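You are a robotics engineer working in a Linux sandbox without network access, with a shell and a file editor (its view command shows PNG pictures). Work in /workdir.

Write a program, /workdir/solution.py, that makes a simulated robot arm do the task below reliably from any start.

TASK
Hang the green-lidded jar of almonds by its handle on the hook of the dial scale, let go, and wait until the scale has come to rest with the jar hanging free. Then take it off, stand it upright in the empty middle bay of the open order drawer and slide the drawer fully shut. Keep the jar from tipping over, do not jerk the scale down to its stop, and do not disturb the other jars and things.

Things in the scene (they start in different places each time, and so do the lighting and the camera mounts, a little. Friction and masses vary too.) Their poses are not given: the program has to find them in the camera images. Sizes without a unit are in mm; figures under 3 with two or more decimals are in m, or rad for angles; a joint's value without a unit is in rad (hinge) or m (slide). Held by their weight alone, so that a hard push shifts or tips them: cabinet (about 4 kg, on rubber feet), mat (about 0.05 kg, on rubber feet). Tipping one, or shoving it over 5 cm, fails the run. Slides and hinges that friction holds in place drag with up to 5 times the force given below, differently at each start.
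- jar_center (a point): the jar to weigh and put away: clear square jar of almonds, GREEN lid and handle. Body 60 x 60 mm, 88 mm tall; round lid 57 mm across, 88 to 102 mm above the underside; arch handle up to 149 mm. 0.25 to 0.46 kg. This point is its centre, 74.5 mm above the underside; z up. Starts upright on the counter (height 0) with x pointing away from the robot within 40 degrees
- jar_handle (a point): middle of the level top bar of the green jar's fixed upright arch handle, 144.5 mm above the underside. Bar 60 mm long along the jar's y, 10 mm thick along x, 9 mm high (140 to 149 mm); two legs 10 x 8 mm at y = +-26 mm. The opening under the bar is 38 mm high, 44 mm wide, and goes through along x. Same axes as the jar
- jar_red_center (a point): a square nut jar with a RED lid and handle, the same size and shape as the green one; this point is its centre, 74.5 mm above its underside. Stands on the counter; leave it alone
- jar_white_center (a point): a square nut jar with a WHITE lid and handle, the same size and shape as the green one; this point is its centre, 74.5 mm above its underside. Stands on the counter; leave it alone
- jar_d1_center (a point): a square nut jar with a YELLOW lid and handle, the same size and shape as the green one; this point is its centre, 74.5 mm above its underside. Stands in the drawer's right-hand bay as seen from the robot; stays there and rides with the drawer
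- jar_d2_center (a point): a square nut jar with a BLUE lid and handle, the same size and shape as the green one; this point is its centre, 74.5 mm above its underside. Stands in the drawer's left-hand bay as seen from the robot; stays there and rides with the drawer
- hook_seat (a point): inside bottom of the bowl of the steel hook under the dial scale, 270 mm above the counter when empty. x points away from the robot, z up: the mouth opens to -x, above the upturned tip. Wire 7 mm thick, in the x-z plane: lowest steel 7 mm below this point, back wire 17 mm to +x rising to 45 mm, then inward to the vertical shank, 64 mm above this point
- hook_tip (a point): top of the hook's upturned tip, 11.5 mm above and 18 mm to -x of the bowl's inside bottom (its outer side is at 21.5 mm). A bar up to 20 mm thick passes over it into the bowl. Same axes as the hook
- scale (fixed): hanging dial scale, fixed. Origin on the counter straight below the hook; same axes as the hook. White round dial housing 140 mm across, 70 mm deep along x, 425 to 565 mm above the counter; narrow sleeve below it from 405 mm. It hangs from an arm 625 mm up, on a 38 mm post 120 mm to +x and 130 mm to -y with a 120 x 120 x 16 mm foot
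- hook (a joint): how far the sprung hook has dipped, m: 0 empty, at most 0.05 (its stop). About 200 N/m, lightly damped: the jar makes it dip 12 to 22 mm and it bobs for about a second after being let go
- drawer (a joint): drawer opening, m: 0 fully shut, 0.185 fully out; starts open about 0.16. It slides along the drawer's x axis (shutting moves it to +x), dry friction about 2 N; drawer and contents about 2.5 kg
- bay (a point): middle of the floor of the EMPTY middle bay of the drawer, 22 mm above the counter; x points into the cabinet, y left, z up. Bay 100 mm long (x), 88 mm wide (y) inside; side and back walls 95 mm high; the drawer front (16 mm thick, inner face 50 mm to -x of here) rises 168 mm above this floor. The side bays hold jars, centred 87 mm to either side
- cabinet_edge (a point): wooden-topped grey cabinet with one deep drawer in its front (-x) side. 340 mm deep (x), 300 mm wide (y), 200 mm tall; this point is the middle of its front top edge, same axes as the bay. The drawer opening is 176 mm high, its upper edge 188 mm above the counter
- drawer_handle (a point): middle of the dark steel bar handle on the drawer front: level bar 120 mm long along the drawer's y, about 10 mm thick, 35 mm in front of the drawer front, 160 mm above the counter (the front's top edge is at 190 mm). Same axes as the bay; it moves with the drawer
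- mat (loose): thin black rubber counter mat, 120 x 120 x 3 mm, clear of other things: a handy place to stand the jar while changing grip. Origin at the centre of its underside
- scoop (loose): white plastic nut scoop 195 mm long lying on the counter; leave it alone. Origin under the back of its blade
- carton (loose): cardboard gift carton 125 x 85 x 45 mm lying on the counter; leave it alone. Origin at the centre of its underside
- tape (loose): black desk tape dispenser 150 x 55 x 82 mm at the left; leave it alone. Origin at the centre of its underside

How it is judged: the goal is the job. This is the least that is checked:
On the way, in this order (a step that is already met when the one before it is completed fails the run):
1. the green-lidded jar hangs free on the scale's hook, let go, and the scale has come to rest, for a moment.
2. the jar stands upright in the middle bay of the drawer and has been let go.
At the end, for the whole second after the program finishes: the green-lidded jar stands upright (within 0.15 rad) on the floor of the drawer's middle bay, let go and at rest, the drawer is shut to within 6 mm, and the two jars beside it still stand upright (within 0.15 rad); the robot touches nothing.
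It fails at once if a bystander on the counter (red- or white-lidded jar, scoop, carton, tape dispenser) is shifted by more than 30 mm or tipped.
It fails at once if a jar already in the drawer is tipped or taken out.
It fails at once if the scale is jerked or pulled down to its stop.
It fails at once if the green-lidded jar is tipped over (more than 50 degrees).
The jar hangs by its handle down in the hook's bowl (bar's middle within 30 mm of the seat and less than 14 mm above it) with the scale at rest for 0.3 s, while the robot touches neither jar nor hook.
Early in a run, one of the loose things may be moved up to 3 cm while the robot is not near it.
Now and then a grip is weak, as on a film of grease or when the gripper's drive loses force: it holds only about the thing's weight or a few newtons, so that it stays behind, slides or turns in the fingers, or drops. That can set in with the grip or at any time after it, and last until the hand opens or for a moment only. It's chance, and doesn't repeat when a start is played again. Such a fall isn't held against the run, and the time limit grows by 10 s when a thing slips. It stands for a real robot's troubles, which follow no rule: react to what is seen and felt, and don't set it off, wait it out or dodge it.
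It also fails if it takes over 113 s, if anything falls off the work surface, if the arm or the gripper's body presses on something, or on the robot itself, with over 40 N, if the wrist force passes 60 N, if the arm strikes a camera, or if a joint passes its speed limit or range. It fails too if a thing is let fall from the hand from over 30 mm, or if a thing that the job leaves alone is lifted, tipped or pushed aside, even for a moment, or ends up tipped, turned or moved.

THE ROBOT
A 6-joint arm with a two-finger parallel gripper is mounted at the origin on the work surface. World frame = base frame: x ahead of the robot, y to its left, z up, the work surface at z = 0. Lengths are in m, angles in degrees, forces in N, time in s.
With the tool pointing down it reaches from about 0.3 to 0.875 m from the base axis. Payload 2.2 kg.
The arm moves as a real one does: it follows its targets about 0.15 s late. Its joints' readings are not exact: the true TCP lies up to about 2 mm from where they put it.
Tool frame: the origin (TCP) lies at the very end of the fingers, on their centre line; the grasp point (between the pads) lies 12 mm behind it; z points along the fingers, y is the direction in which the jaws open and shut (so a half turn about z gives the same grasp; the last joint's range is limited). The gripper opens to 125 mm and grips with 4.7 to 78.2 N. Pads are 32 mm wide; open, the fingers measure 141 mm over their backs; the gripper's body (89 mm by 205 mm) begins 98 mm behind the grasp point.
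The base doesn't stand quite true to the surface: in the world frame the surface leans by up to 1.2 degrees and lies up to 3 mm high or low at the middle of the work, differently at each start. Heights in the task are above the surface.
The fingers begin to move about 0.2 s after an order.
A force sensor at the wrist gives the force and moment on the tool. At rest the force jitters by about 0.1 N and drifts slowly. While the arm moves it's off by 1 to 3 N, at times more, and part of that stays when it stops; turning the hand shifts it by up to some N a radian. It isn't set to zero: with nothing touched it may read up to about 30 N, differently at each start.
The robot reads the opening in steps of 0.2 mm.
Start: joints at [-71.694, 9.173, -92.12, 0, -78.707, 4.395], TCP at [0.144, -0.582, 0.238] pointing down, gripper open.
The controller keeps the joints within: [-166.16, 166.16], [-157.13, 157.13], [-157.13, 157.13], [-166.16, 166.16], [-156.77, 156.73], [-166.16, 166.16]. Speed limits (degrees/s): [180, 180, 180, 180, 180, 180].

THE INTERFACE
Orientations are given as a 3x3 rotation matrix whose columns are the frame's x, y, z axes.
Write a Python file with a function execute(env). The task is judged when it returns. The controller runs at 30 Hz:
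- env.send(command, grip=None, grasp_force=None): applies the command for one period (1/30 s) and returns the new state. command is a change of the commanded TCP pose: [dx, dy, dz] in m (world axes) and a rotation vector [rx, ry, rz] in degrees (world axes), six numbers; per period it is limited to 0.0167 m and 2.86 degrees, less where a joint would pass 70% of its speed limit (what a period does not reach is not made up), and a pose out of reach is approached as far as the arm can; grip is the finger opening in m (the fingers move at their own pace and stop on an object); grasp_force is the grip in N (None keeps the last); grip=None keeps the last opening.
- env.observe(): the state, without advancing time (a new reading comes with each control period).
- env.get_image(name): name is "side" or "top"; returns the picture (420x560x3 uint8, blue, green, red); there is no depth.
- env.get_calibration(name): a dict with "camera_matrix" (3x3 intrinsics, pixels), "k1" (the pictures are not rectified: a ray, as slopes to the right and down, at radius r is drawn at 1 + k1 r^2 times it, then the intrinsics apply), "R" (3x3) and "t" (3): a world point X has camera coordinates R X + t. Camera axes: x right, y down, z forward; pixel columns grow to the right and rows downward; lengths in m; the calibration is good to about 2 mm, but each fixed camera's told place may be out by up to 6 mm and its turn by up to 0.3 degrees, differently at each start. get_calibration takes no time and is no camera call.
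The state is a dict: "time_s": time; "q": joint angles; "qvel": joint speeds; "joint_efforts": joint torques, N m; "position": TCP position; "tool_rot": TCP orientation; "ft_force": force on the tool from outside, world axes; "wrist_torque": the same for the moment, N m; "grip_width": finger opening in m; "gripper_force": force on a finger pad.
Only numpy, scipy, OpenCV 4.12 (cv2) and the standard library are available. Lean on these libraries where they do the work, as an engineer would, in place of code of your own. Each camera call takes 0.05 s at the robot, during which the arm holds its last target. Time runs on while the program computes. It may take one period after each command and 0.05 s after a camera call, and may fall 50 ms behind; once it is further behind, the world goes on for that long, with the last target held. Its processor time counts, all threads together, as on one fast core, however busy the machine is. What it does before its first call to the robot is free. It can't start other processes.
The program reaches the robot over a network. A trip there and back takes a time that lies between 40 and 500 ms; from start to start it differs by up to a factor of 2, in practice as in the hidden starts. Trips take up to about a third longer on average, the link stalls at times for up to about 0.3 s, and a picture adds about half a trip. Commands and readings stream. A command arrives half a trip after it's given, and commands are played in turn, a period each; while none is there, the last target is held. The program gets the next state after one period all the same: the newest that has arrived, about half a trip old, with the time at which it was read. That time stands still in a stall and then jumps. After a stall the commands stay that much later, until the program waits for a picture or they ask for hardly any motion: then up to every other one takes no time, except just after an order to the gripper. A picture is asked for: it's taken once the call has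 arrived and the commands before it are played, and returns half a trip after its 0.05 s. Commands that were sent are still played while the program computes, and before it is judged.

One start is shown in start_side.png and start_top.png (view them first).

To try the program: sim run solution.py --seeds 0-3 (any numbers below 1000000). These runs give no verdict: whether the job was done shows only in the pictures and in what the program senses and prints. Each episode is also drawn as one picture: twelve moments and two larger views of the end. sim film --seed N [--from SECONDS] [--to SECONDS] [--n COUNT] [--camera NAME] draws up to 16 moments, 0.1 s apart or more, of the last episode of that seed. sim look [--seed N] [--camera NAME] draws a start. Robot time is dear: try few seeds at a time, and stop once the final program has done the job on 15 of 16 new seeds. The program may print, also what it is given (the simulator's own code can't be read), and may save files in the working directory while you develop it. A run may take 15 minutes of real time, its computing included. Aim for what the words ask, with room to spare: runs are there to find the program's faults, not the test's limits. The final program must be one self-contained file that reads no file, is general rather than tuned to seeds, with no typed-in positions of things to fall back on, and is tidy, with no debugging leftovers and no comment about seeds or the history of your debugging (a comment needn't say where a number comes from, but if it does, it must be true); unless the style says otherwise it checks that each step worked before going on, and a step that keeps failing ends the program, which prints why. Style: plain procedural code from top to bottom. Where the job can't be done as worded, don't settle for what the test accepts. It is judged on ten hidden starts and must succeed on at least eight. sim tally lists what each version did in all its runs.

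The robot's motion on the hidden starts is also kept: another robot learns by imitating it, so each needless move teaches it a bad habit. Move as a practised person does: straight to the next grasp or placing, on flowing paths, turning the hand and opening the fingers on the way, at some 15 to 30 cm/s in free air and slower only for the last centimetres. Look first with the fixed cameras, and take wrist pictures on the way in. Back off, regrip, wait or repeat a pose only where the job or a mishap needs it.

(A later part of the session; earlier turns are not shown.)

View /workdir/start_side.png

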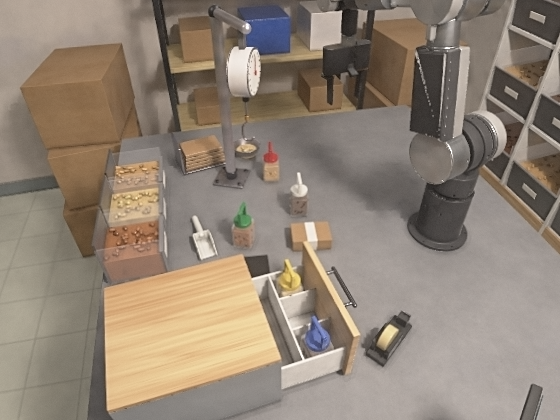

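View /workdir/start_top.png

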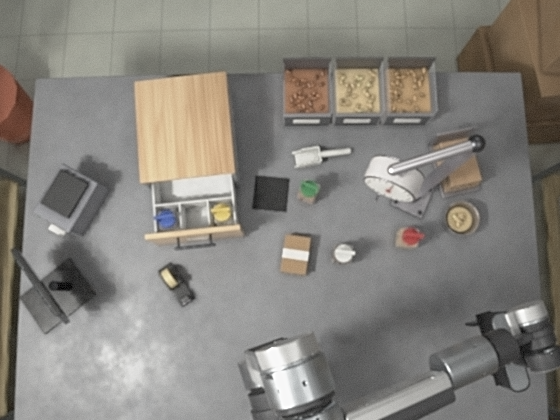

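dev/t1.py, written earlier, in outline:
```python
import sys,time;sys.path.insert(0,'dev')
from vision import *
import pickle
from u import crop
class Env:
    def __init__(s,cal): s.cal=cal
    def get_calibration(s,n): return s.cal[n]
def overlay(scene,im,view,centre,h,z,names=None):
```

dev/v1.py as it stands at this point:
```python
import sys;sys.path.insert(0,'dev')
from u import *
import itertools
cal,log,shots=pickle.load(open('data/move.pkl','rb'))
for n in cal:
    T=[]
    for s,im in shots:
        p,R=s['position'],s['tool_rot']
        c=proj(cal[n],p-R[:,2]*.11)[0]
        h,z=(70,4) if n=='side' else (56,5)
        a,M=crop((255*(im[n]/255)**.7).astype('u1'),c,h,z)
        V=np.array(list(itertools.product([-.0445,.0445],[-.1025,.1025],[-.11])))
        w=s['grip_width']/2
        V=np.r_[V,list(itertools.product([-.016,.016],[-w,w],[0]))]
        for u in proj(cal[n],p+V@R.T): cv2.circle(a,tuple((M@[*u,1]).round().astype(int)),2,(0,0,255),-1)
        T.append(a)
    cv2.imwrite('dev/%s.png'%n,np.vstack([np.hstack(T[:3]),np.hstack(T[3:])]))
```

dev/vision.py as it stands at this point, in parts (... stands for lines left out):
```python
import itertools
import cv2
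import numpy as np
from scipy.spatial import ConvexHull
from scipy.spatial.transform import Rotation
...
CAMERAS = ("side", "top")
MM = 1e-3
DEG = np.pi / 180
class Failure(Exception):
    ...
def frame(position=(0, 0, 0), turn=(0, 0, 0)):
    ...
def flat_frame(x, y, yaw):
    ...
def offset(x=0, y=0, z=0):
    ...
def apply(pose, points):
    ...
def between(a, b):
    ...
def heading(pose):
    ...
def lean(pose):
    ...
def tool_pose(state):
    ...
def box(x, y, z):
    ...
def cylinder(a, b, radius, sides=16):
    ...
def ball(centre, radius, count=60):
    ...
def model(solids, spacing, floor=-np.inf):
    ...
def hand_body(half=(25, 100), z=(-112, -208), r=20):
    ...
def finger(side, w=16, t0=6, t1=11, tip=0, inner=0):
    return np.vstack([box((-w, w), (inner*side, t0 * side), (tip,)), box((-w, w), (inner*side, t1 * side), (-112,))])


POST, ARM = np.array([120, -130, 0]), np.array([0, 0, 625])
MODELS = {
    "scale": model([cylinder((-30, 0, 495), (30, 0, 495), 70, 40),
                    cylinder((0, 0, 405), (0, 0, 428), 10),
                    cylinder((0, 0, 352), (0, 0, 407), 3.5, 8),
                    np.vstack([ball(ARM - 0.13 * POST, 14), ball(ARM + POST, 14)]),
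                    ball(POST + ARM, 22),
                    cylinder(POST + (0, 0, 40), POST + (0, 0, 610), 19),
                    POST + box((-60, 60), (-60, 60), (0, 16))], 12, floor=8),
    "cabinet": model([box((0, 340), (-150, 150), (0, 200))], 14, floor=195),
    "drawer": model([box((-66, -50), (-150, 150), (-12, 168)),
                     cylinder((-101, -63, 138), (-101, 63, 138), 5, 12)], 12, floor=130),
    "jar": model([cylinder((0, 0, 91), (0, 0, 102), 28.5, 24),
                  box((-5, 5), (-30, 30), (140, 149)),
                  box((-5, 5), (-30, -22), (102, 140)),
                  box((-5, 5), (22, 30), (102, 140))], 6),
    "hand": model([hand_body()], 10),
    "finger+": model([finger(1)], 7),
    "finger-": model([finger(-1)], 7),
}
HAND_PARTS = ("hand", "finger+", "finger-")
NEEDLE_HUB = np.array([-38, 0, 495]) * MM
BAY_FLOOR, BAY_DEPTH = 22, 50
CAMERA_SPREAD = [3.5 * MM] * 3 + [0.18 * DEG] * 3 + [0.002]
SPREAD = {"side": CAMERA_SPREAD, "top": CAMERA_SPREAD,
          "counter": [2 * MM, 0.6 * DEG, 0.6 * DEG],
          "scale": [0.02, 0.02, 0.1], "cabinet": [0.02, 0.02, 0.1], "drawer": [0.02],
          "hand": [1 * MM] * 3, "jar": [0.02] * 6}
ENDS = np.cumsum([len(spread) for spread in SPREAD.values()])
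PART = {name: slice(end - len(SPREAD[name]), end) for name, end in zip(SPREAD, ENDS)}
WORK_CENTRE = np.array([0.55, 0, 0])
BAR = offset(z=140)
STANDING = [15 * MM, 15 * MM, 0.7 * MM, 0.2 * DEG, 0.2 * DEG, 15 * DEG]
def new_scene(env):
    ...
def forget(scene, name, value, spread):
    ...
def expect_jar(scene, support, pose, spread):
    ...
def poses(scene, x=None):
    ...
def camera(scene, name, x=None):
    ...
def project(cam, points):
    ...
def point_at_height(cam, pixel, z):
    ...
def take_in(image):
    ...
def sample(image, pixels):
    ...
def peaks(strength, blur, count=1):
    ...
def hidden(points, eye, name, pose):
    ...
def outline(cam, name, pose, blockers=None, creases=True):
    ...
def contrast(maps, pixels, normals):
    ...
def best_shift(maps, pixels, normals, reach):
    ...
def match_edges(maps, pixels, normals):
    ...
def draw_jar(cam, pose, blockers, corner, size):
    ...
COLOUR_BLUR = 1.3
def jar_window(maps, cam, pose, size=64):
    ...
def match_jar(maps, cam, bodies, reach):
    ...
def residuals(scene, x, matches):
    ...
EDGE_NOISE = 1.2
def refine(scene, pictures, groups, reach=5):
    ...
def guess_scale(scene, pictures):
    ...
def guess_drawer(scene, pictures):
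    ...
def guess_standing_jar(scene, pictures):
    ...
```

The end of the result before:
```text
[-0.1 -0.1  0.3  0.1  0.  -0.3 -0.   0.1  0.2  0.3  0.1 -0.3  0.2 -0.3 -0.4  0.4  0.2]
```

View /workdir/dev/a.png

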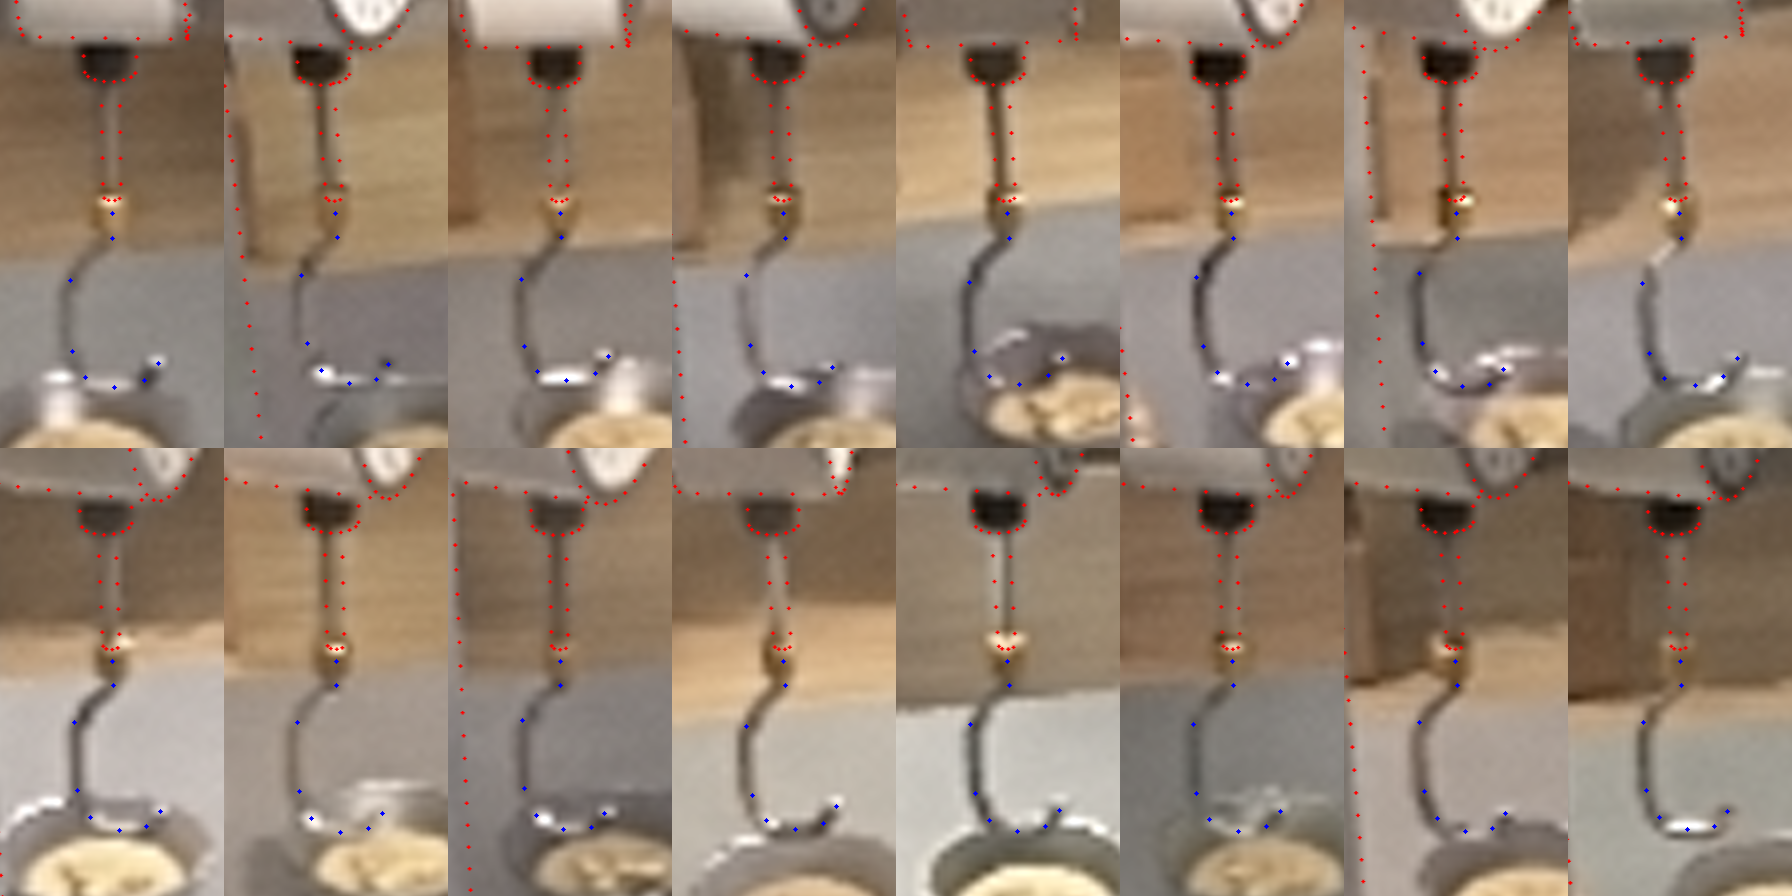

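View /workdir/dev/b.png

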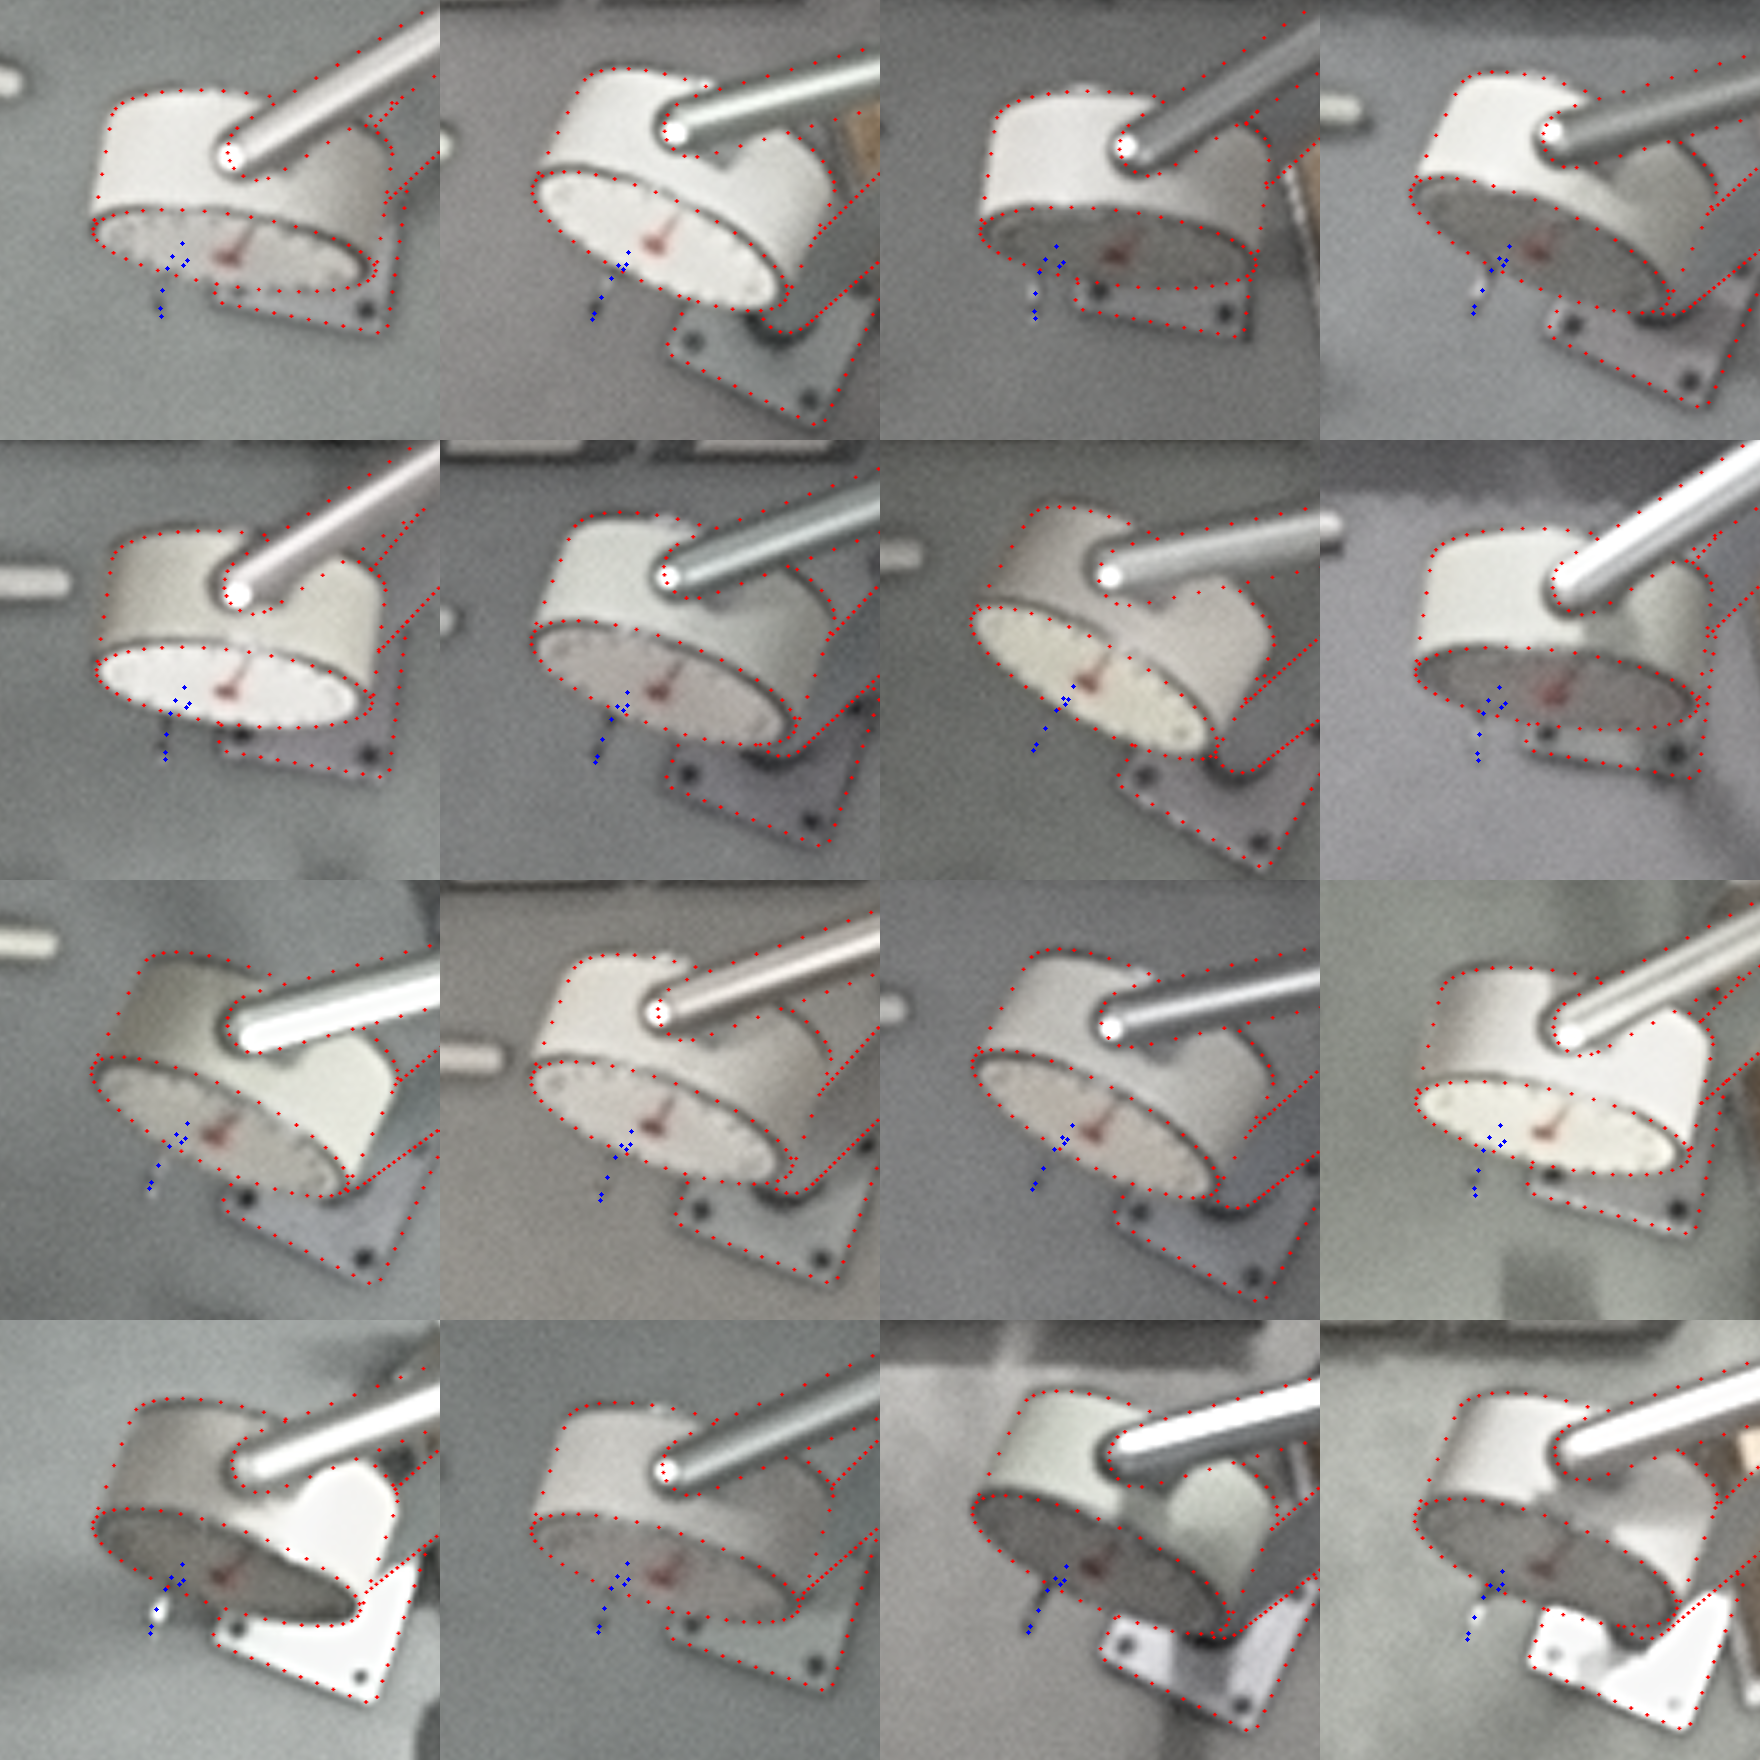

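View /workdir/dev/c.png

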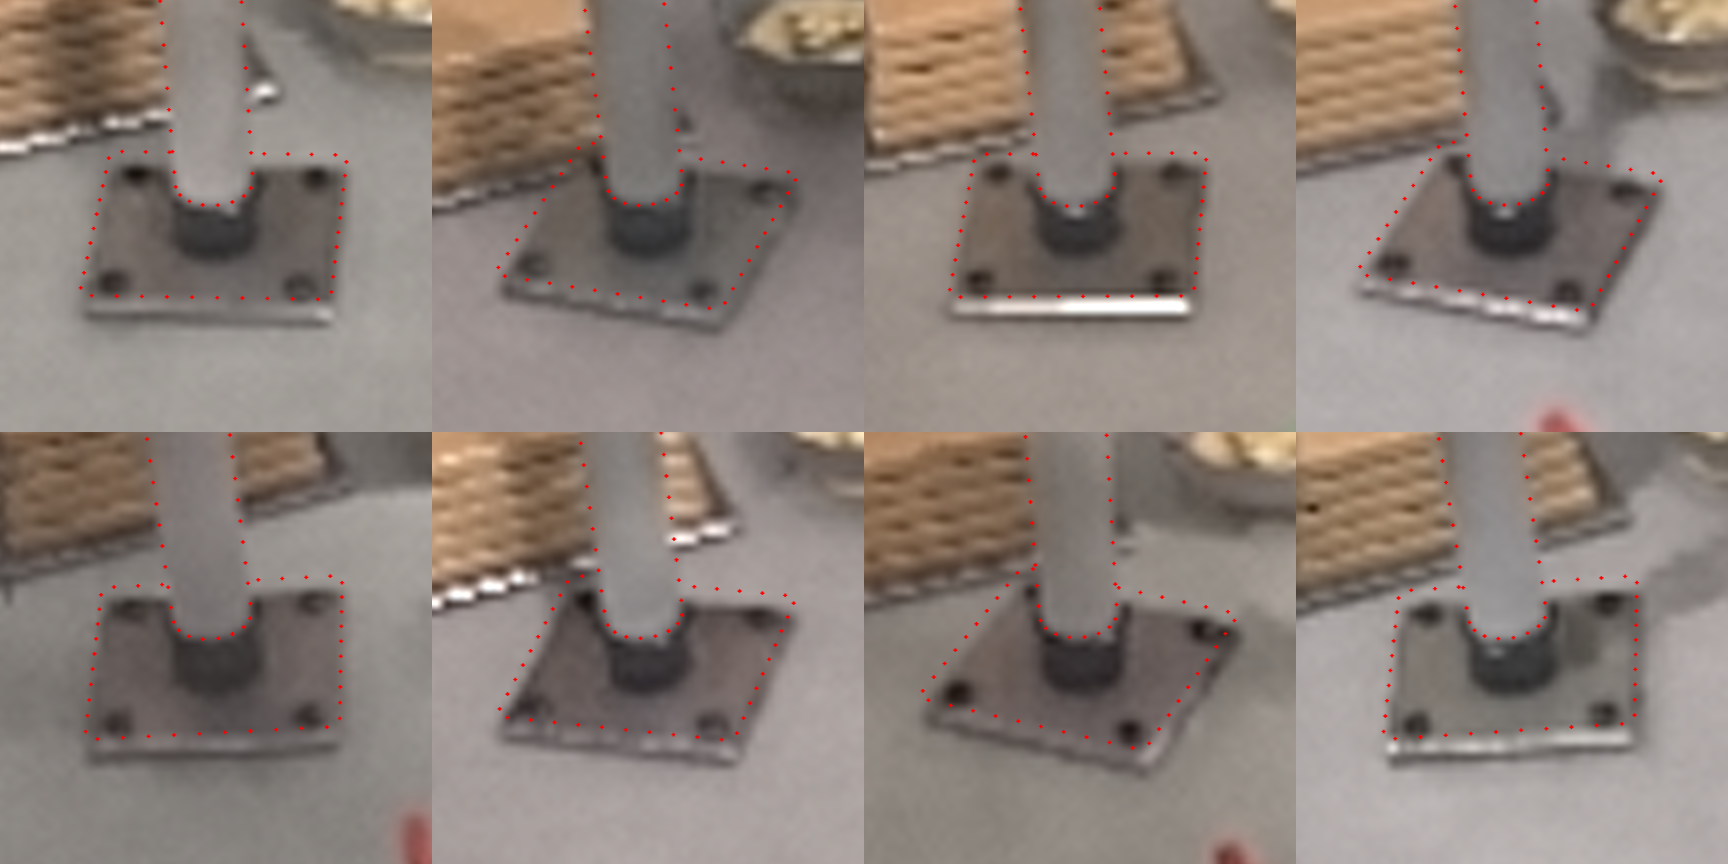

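```bash
cd /workdir; sed -i 's/(-60, 60), (0, 16))\], 12, floor=8/(-60, 60), (0, 10))], 12, floor=8/; s/0.13 \* POST/0.145 * POST/' dev/vision.py
cat > dev/t3.py <<'E'
import sys,copy;sys.path.insert(0,'dev')
from t1 import *
import vision,u
cal,log,shots=pickle.load(open('data/move.pkl','rb'))
sc,im,r,t,x0=start(0);SC=[];T={v:[] for v in CAMERAS}
for rep in range(2):
  for s,im in shots[1:]+shots[:1]:
    sc['tool']=tool_pose(s);sc['width']=s['grip_width'];forget(sc,'hand',0,SPREAD['hand'])
    r=refine(sc,{n:take_in(im[n]) for n in im},[HAND_PARTS]);print(r,sc['x'][PART['hand']]*1e3,sc['x'][:14]/np.array(CAMERA_SPREAD*2),sc['x'][17:19]*1e3)
    if rep:
      SC.append(copy.deepcopy(sc))
      for v,h,z in(('side',70,4),('top',56,5)): T[v].append(overlay(sc,(255*(im[v]/255)**.7).astype('u1'),v,apply(sc['tool'],np.array([0,0,-.1])),h,z,HAND_PARTS))
u.stats(vision,SC)
for v in T: cv2.imwrite('dev/%s.png'%v,np.vstack([np.hstack(T[v][:3]),np.hstack(T[v][3:])]))
E
export OMP_NUM_THREADS=1 OPENBLAS_NUM_THREADS=1; python3 dev/t3.py
```

View /workdir/dev/side.png

View /workdir/dev/top.png

```text
{('side', 'hand'): np.float64(0.5610807043840399), ('top', 'hand'): np.float64(0.6363413290034388)} [-0.6  0.3  1.2] [ 1.6 -0.5 -0.2  0.5  0.9 -0.5  0.1  0.4 -0.5 -0.5  0.1 -0.4  0.8  0.4] [ 587.2 -297.4]
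{('side', 'hand'): np.float64(0.6169782136663563), ('top', 'hand'): np.float64(0.5759577336176255)} [-0.6 -1.4  1.8] [ 1.9 -0.1 -0.8  0.5  0.9 -0.5  0.   0.5 -0.2 -0.7  0.  -0.3  0.7  0.6] [ 588.2 -296.3]
{('side', 'hand'): np.float64(0.6525337446440737), ('top', 'hand'): np.float64(0.48964380218525483)} [ 4.2 -1.4  1.7] [ 0.6  0.9 -1.6 -0.3  1.5  0.5  0.1 -0.1  0.1 -1.   0.1 -0.4  2.2  0.7] [ 586.5 -296. ]
{('side', 'hand'): np.float64(0.5154732793815177), ('top', 'hand'): np.float64(0.486003548148489)} [ 2.5 -2.5  1. ] [-0.2  1.3 -1.9 -0.6  2.1  0.4  0.1 -0.   0.3 -1.1  0.3 -0.3  2.3  0.7] [ 586.  -295.3]
{('side', 'hand'): np.float64(0.5586658655714358), ('top', 'hand'): np.float64(0.6335744320109128)} [-3.1 -0.2  1. ] [ 0.2  1.  -2.3 -0.7  1.9  0.1 -0.2  0.3  0.5 -1.1  0.4 -0.4  1.8  0.8] [ 586.3 -295.2]
{('side', 'hand'): np.float64(0.5188624014735184), ('top', 'hand'): np.float64(0.469064712983653)} [ 1.6 -1.5  1.5] [ 0.5  0.6 -2.   0.   1.4 -0.6 -0.2 -0.   0.3 -1.4  0.3 -0.2  1.1  0.8] [ 585.2 -294. ]
{('side', 'hand'): np.float64(0.5621834501841215), ('top', 'hand'): np.float64(0.6390612918335781)} [-2.2  2.9 -0.8] [ 0.5  0.6 -2.  -0.1  1.5 -0.6 -0.2  0.1  0.3 -1.4  0.3 -0.4  1.3  0.7] [ 585.8 -294.9]
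{('side', 'hand'): np.float64(0.6171362283701407), ('top', 'hand'): np.float64(0.5741970080780806)} [-2.6 -0.1  0.5] [ 0.6  0.6 -2.  -0.1  1.6 -0.7 -0.2  0.1  0.4 -1.4  0.2 -0.4  1.2  0.7] [ 586.3 -294.8]
{('side', 'hand'): np.float64(0.6596948060334302), ('top', 'hand'): np.float64(0.48602613890859214)} [ 4.1 -0.9  1.3] [ 0.2  0.8 -2.2 -0.3  1.7 -0.5 -0.1 -0.1  0.5 -1.5  0.2 -0.5  1.5  0.8] [ 585.9 -294.8]
{('side', 'hand'): np.float64(0.5262166245591864), ('top', 'hand'): np.float64(0.4956669706571621)} [ 2.9 -2.2  0.5] [-0.1  0.8 -2.4 -0.4  2.  -0.5 -0.2 -0.1  0.6 -1.5  0.2 -0.5  1.6  0.8] [ 585.7 -294.5]
{('side', 'hand'): np.float64(0.5597760114019884), ('top', 'hand'): np.float64(0.6347471070547556)} [-3.1  0.1  0.4] [ 0.   0.6 -2.6 -0.4  1.9 -0.6 -0.4  0.2  0.6 -1.4  0.4 -0.5  1.5  0.8] [ 585.8 -294.4]
{('side', 'hand'): np.float64(0.520458029608553), ('top', 'hand'): np.float64(0.47364213628074003)} [ 1.7 -1.5  1.3] [ 0.1  0.5 -2.4 -0.1  1.7 -0.9 -0.4  0.   0.6 -1.6  0.3 -0.4  1.2  0.8] [ 585.3 -293.9]
('finger+', 0, 'side', '+x+y') n 12 med -0.2 mad 0.9
('finger+', 0, 'side', '+x-y') n 12 med 0.9 mad 1.9
('finger+', 0, 'side', '-x+y') n 4 med 1.4 mad 2.9
('finger+', 0, 'side', '-x-y') n 7 med -0.6 mad 1.8
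('finger+', 0, 'side', '-y+z') n 2 med 0.6 mad 1.1
('finger+', 0, 'top', '+x+y') n 7 med -0.5 mad 1.8
('finger+', 0, 'top', '+x-y') n 8 med -0.9 mad 3.7
('finger+', 0, 'top', '-x+y') n 4 med -0.5 mad 1.6
('finger+', 0, 'top', '-x-y') n 4 med -2.0 mad 2.3
('finger+', 0, 'top', '-y+z') n 2 med 1.1 mad 1.1
('finger-', 0, 'side', '+x+y') n 12 med -1.9 mad 1.8
('finger-', 0, 'side', '+x-y') n 13 med 1.1 mad 2.8
('finger-', 0, 'side', '-x+y') n 5 med -0.6 mad 3.9
('finger-', 0, 'side', '-x-y') n 10 med 0.9 mad 1.4
('finger-', 0, 'top', '+x+y') n 8 med -1.2 mad 2.2
('finger-', 0, 'top', '+x-y') n 9 med 1.7 mad 1.4
('finger-', 0, 'top', '+y+z') n 2 med 1.7 mad 3.8
('finger-', 0, 'top', '-x+y') n 4 med -2.9 mad 1.9
('finger-', 0, 'top', '-x-y') n 4 med -4.2 mad 2.0
('finger-', 0, 'top', '-y+z') n 2 med 1.1 mad 1.5
('hand', 0, 'side', '+x') n 5 med 1.3 mad 0.9
('hand', 0, 'side', '+x+y') n 2 med 0.6 mad 1.1
('hand', 0, 'side', '+x+z') n 15 med 0.4 mad 2.2
('hand', 0, 'side', '+x-y') n 2 med 4.1 mad 1.2
('hand', 0, 'side', '+x-z') n 16 med 0.5 mad 1.9
('hand', 0, 'side', '+y') n 2 med 1.5 mad 1.2
('hand', 0, 'side', '+y-z') n 4 med 1.3 mad 2.4
('hand', 0, 'side', '-x') n 3 med 1.3 mad 0.9
('hand', 0, 'side', '-x+y') n 2 med -2.1 mad 1.7
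('hand', 0, 'side', '-x+z') n 6 med -2.8 mad 2.8
('hand', 0, 'side', '-x-y') n 2 med 1.8 mad 0.8
('hand', 0, 'side', '-x-z') n 12 med 0.4 mad 2.2
('hand', 0, 'side', '-y') n 2 med 0.7 mad 2.6
('hand', 0, 'side', '-y+z') n 5 med -0.7 mad 2.1
('hand', 0, 'side', '-y-z') n 4 med 0.1 mad 0.7
('hand', 0, 'top', '+x+y') n 2 med -0.7 mad 0.8
('hand', 0, 'top', '+x+z') n 11 med -1.6 mad 2.2
('hand', 0, 'top', '+x-z') n 14 med -0.2 mad 1.3
('hand', 0, 'top', '+y') n 6 med -0.0 mad 0.9
('hand', 0, 'top', '+y+z') n 2 med -1.7 mad 3.3
('hand', 0, 'top', '+y-z') n 5 med 2.7 mad 1.5
('hand', 0, 'top', '-x') n 2 med -0.6 mad 1.6
('hand', 0, 'top', '-x+y') n 2 med -0.2 mad 1.0
('hand', 0, 'top', '-x+z') n 6 med -1.1 mad 2.2
('hand', 0, 'top', '-x-z') n 13 med -0.2 mad 3.0
('hand', 0, 'top', '-y') n 8 med -0.4 mad 2.1
('hand', 0, 'top', '-y+z') n 2 med 0.4 mad 3.6
('hand', 0, 'top', '-y-z') n 4 med 0.1 mad 1.4
```

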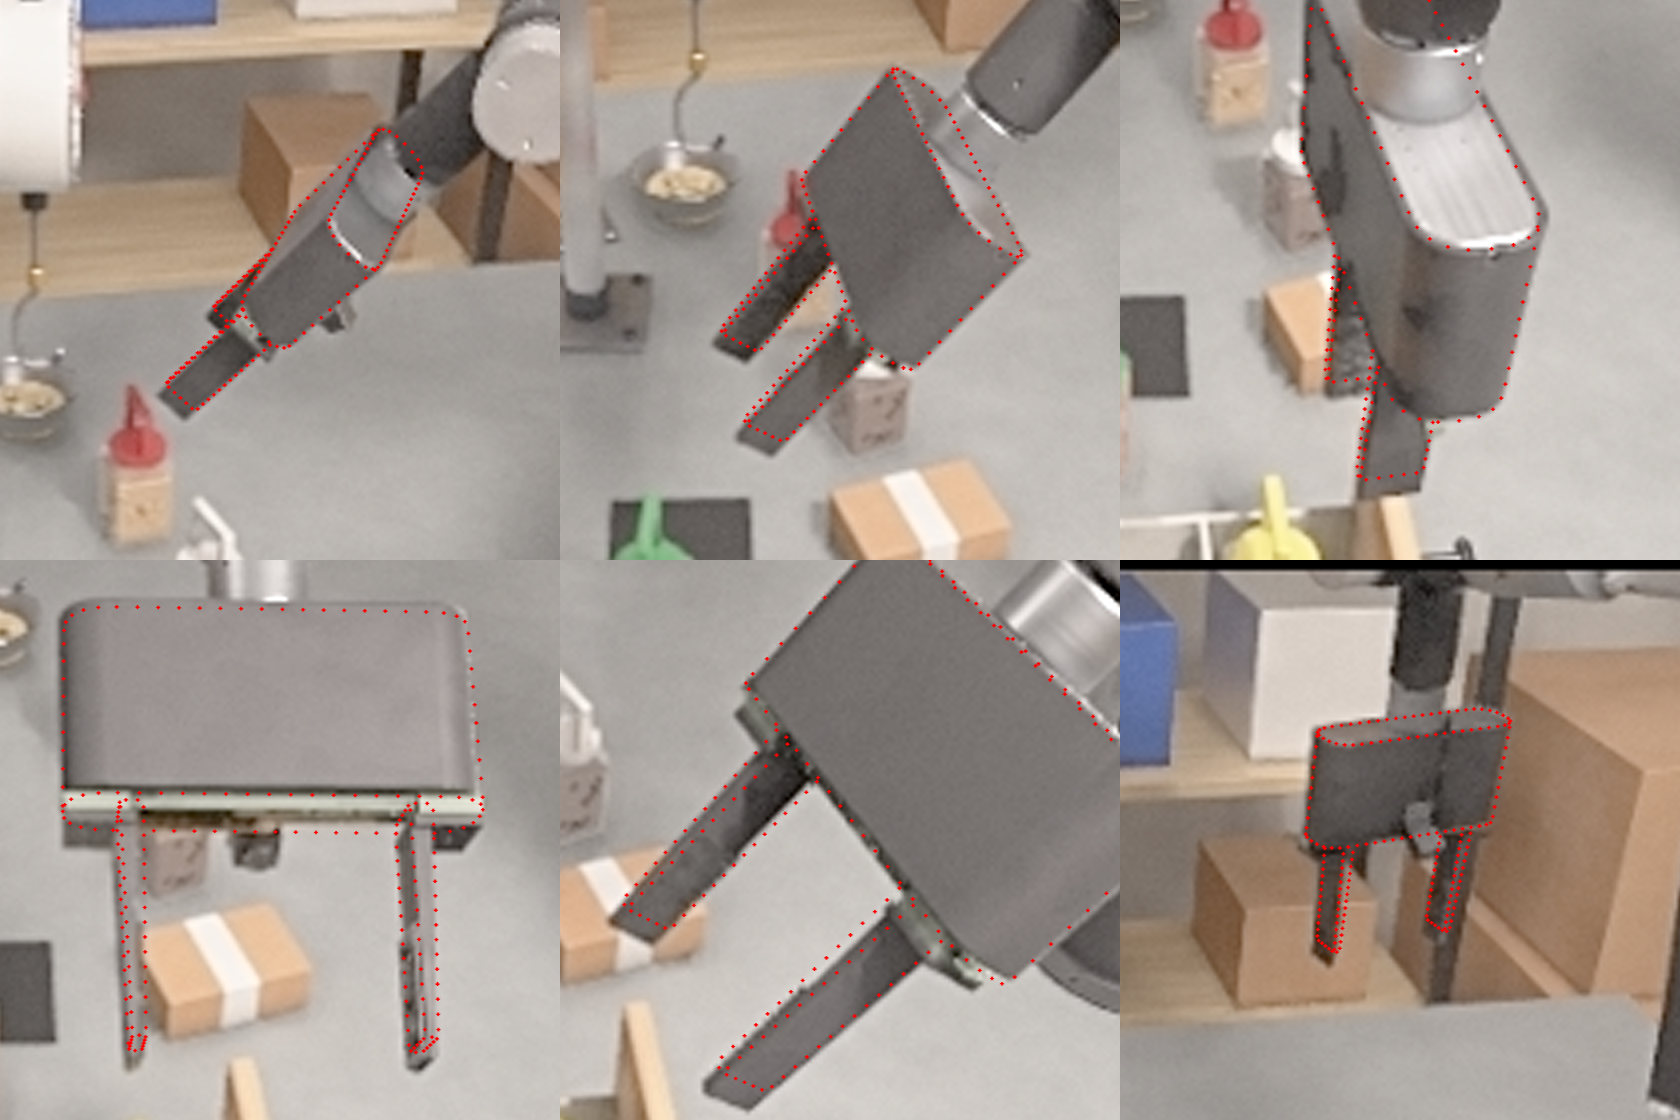

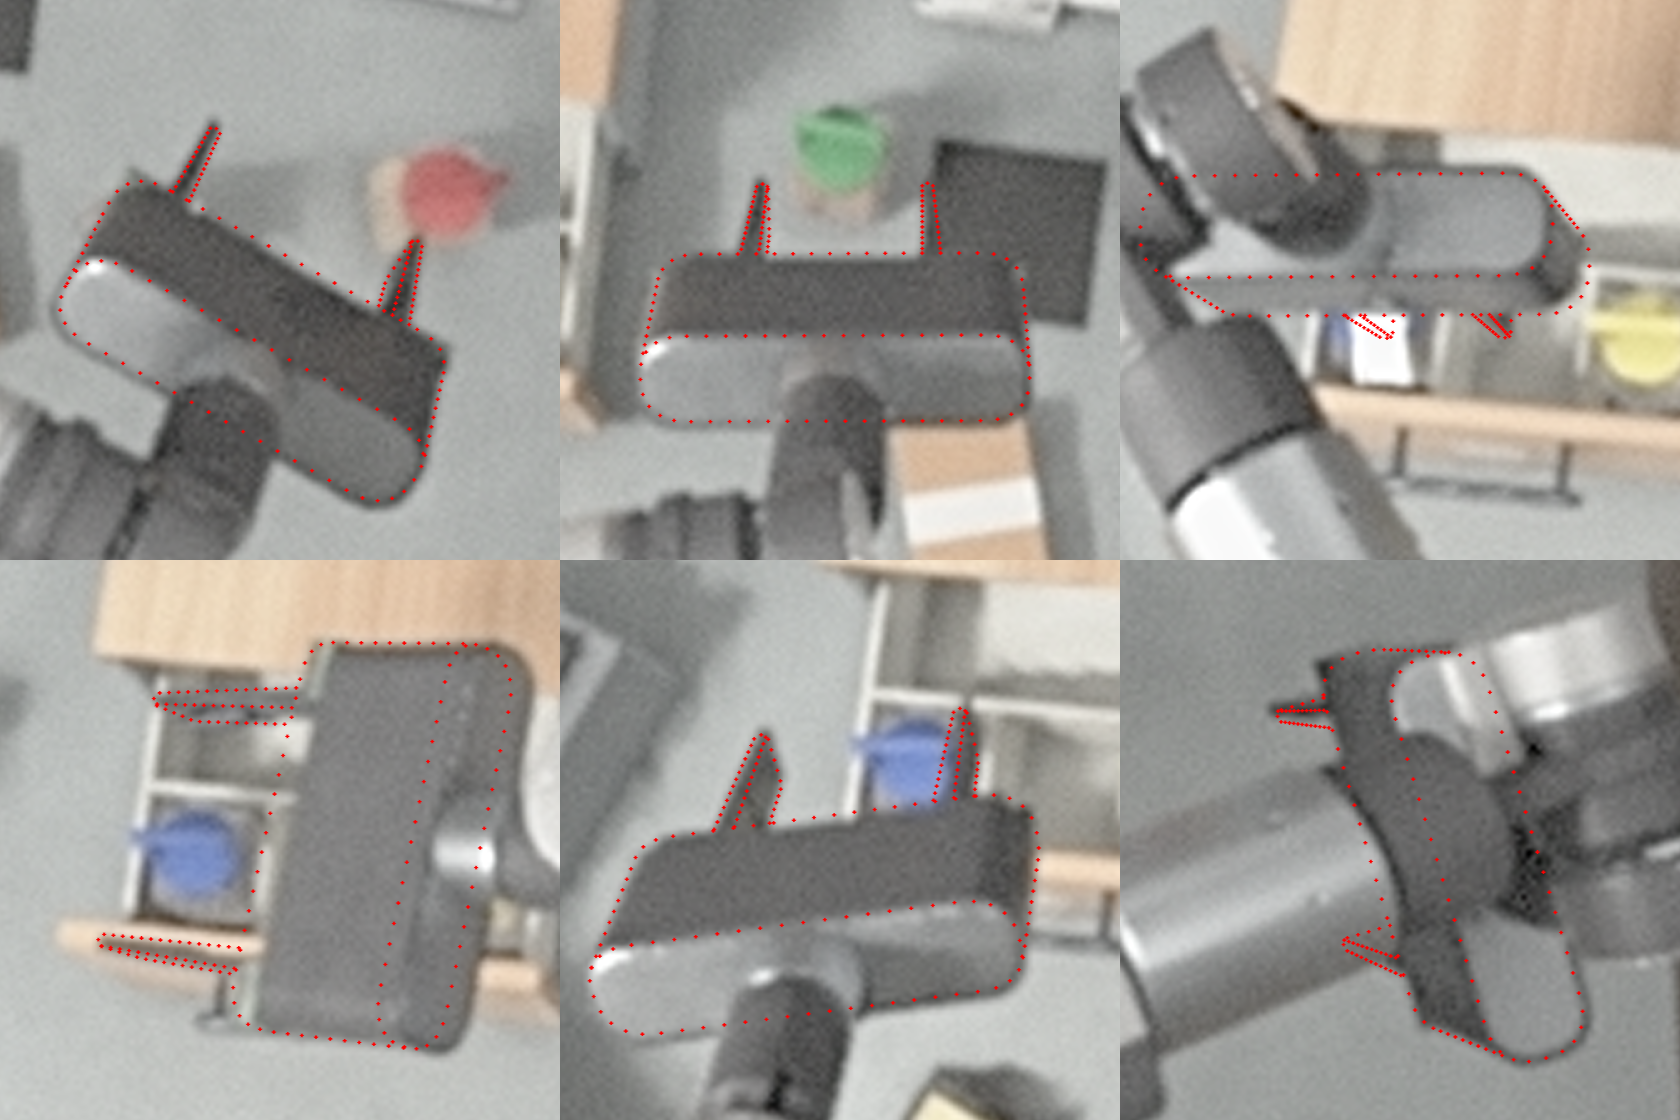

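```bash
cd /workdir; cat > dev/t4.py <<'E'
import sys,copy;sys.path.insert(0,'dev')
from t1 import *
import vision,u
from scipy.optimize import least_squares
cal,log,shots=pickle.load(open('data/move.pkl','rb'))
PI=[{n:take_in(im[n]) for n in im} for s,im in shots]
names='hx hy z0 z1 r xoff w t0 t1 inner'.split()
d=np.array([26,101,-121,-218,20,0,16,6,11,0.])
def build(d):
    return {'hand':hand_body(d[:2],d[2:4],d[4])+[d[5],0,0],'finger+':finger(1,d[6],d[7],d[8],0,d[9]),'finger-':finger(-1,d[6],d[7],d[8],0,d[9])}
sc0,im,r,t,x0=start(0);cov0=sc0['cov'].copy();xs=sc0['x'].copy();xc=xs.copy();H=np.zeros((6,3))
for it in range(7):
    V=build(d)
    for n in V: MODELS[n]=model([V[n]],10 if n=='hand' else 7)
    dV=[{n:(build(d+e)[n]-V[n])*MM for n in V} for e in np.eye(len(d))]
    M=[]
    for i,(s,_) in enumerate(shots):
        sc=copy.deepcopy(sc0);sc['x']=xc.copy();sc['tool']=tool_pose(s);sc['width']=s['grip_width']
        if it: sc['cov']=sc['cov']*1e-6
        forget(sc,'hand',H[i],np.array(SPREAD['hand'])*(.01 if it else 1))
        refine(sc,PI[i],[HAND_PARTS],reach=5 if it==0 else 1)
        for m in sc['dbg']:
            v=V[m[1]]*MM;I,J=np.triu_indices(len(v),1);G=[]
            for p in m[2]:
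                ab=v[J]-v[I];tt=np.clip(((p-v[I])*ab).sum(1)/((ab**2).sum(1)+1e-18),0,1);k=np.argmin(np.linalg.norm(v[I]+tt[:,None]*ab-p,axis=1))
                G.append([q[m[1]][I[k]]*(1-tt[k])+q[m[1]][J[k]]*tt[k] for q in dV])
            M.append((i,sc,m,np.array(G)))
    L=np.linalg.cholesky(cov0)
    def f(p):
        x=xs+L@p[:len(xs)];dd=p[len(xs):len(xs)+10];h=p[-18:].reshape(6,3)*.0006;R=[]
        for i,sc,m,G in M:
            x[PART['hand']]=h[i];e=residuals(sc,x,[(m[0],m[1],m[2]+np.einsum('k,nkj->nj',dd,G),*m[3:])]);R.append(np.sign(e)*np.sqrt(m[5]*np.log1p((e/.7)**2)*.49))
        return np.r_[np.concatenate(R),p[:len(xs)],dd/5,p[-18:]]
    r=least_squares(f,p if it else np.zeros(len(xs)+28),diff_step=None,max_nfev=15);p=r.x.copy()
    xc=xs+L@p[:len(xs)];d+=p[len(xs):len(xs)+10];p[len(xs):len(xs)+10]=0;H=p[-18:].reshape(6,3)*.0006
    print(r.cost,dict(zip(names,d.round(1).tolist())),xc[:14]/np.array(CAMERA_SPREAD*2),abs(H).max()*1e3)
T={v:[] for v in CAMERAS}
for i,(s,im) in enumerate(shots):
    sc['x']=xc.copy();sc['x'][PART['hand']]=H[i];sc['tool']=tool_pose(s);sc['width']=s['grip_width']
    for v,h,z in(('side',70,4),('top',56,5)): T[v].append(overlay(sc,(255*(im[v]/255)**.7).astype('u1'),v,apply(sc['tool'],np.array([0,0,-.1])),h,z,HAND_PARTS))
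for v in T: cv2.imwrite('dev/%s.png'%v,np.vstack([np.hstack(T[v][:3]),np.hstack(T[v][3:])]))
print(H*1e3)
E
export OMP_NUM_THREADS=1 OPENBLAS_NUM_THREADS=1; time python3 dev/t4.py
```

View /workdir/dev/side.png

```text
310.65441973339597 {'hx': 26.4, 'hy': 100.6, 'z0': -126.8, 'z1': -222.8, 'r': 20.4, 'xoff': -0.2, 'w': 15.7, 't0': 6.8, 't1': 11.8, 'inner': 1.4} [-0.3  0.4  0.7 -0.1  0.8 -0.2 -0.7 -0.8  0.4 -0.4  0.4 -0.3  1.4 -0.2] 0.979349783607648
Traceback (most recent call last):
  File "/workdir/dev/t4.py", line 34, in <module>
    r=least_squares(f,p if it else np.zeros(len(xs)+28),diff_step=None,max_nfev=15);p=r.x.copy()
  File "/workdir/dev/t4.py", line 30, in f
    x=xs+L@p[:len(xs)];dd=p[len(xs):len(xs)+10];h=p[-18:].reshape(6,3)*.0006;R=[]
         ~^~~~~~~~~~~~
ValueError: matmul: Input operand 1 has a mismatch in its core dimension 0, with gufunc signature (n?,k),(k,m?)->(n?,m?) (size 3 is different from 33)

real	0m17.453s
user	0m17.243s
sys	0m0.154s
```

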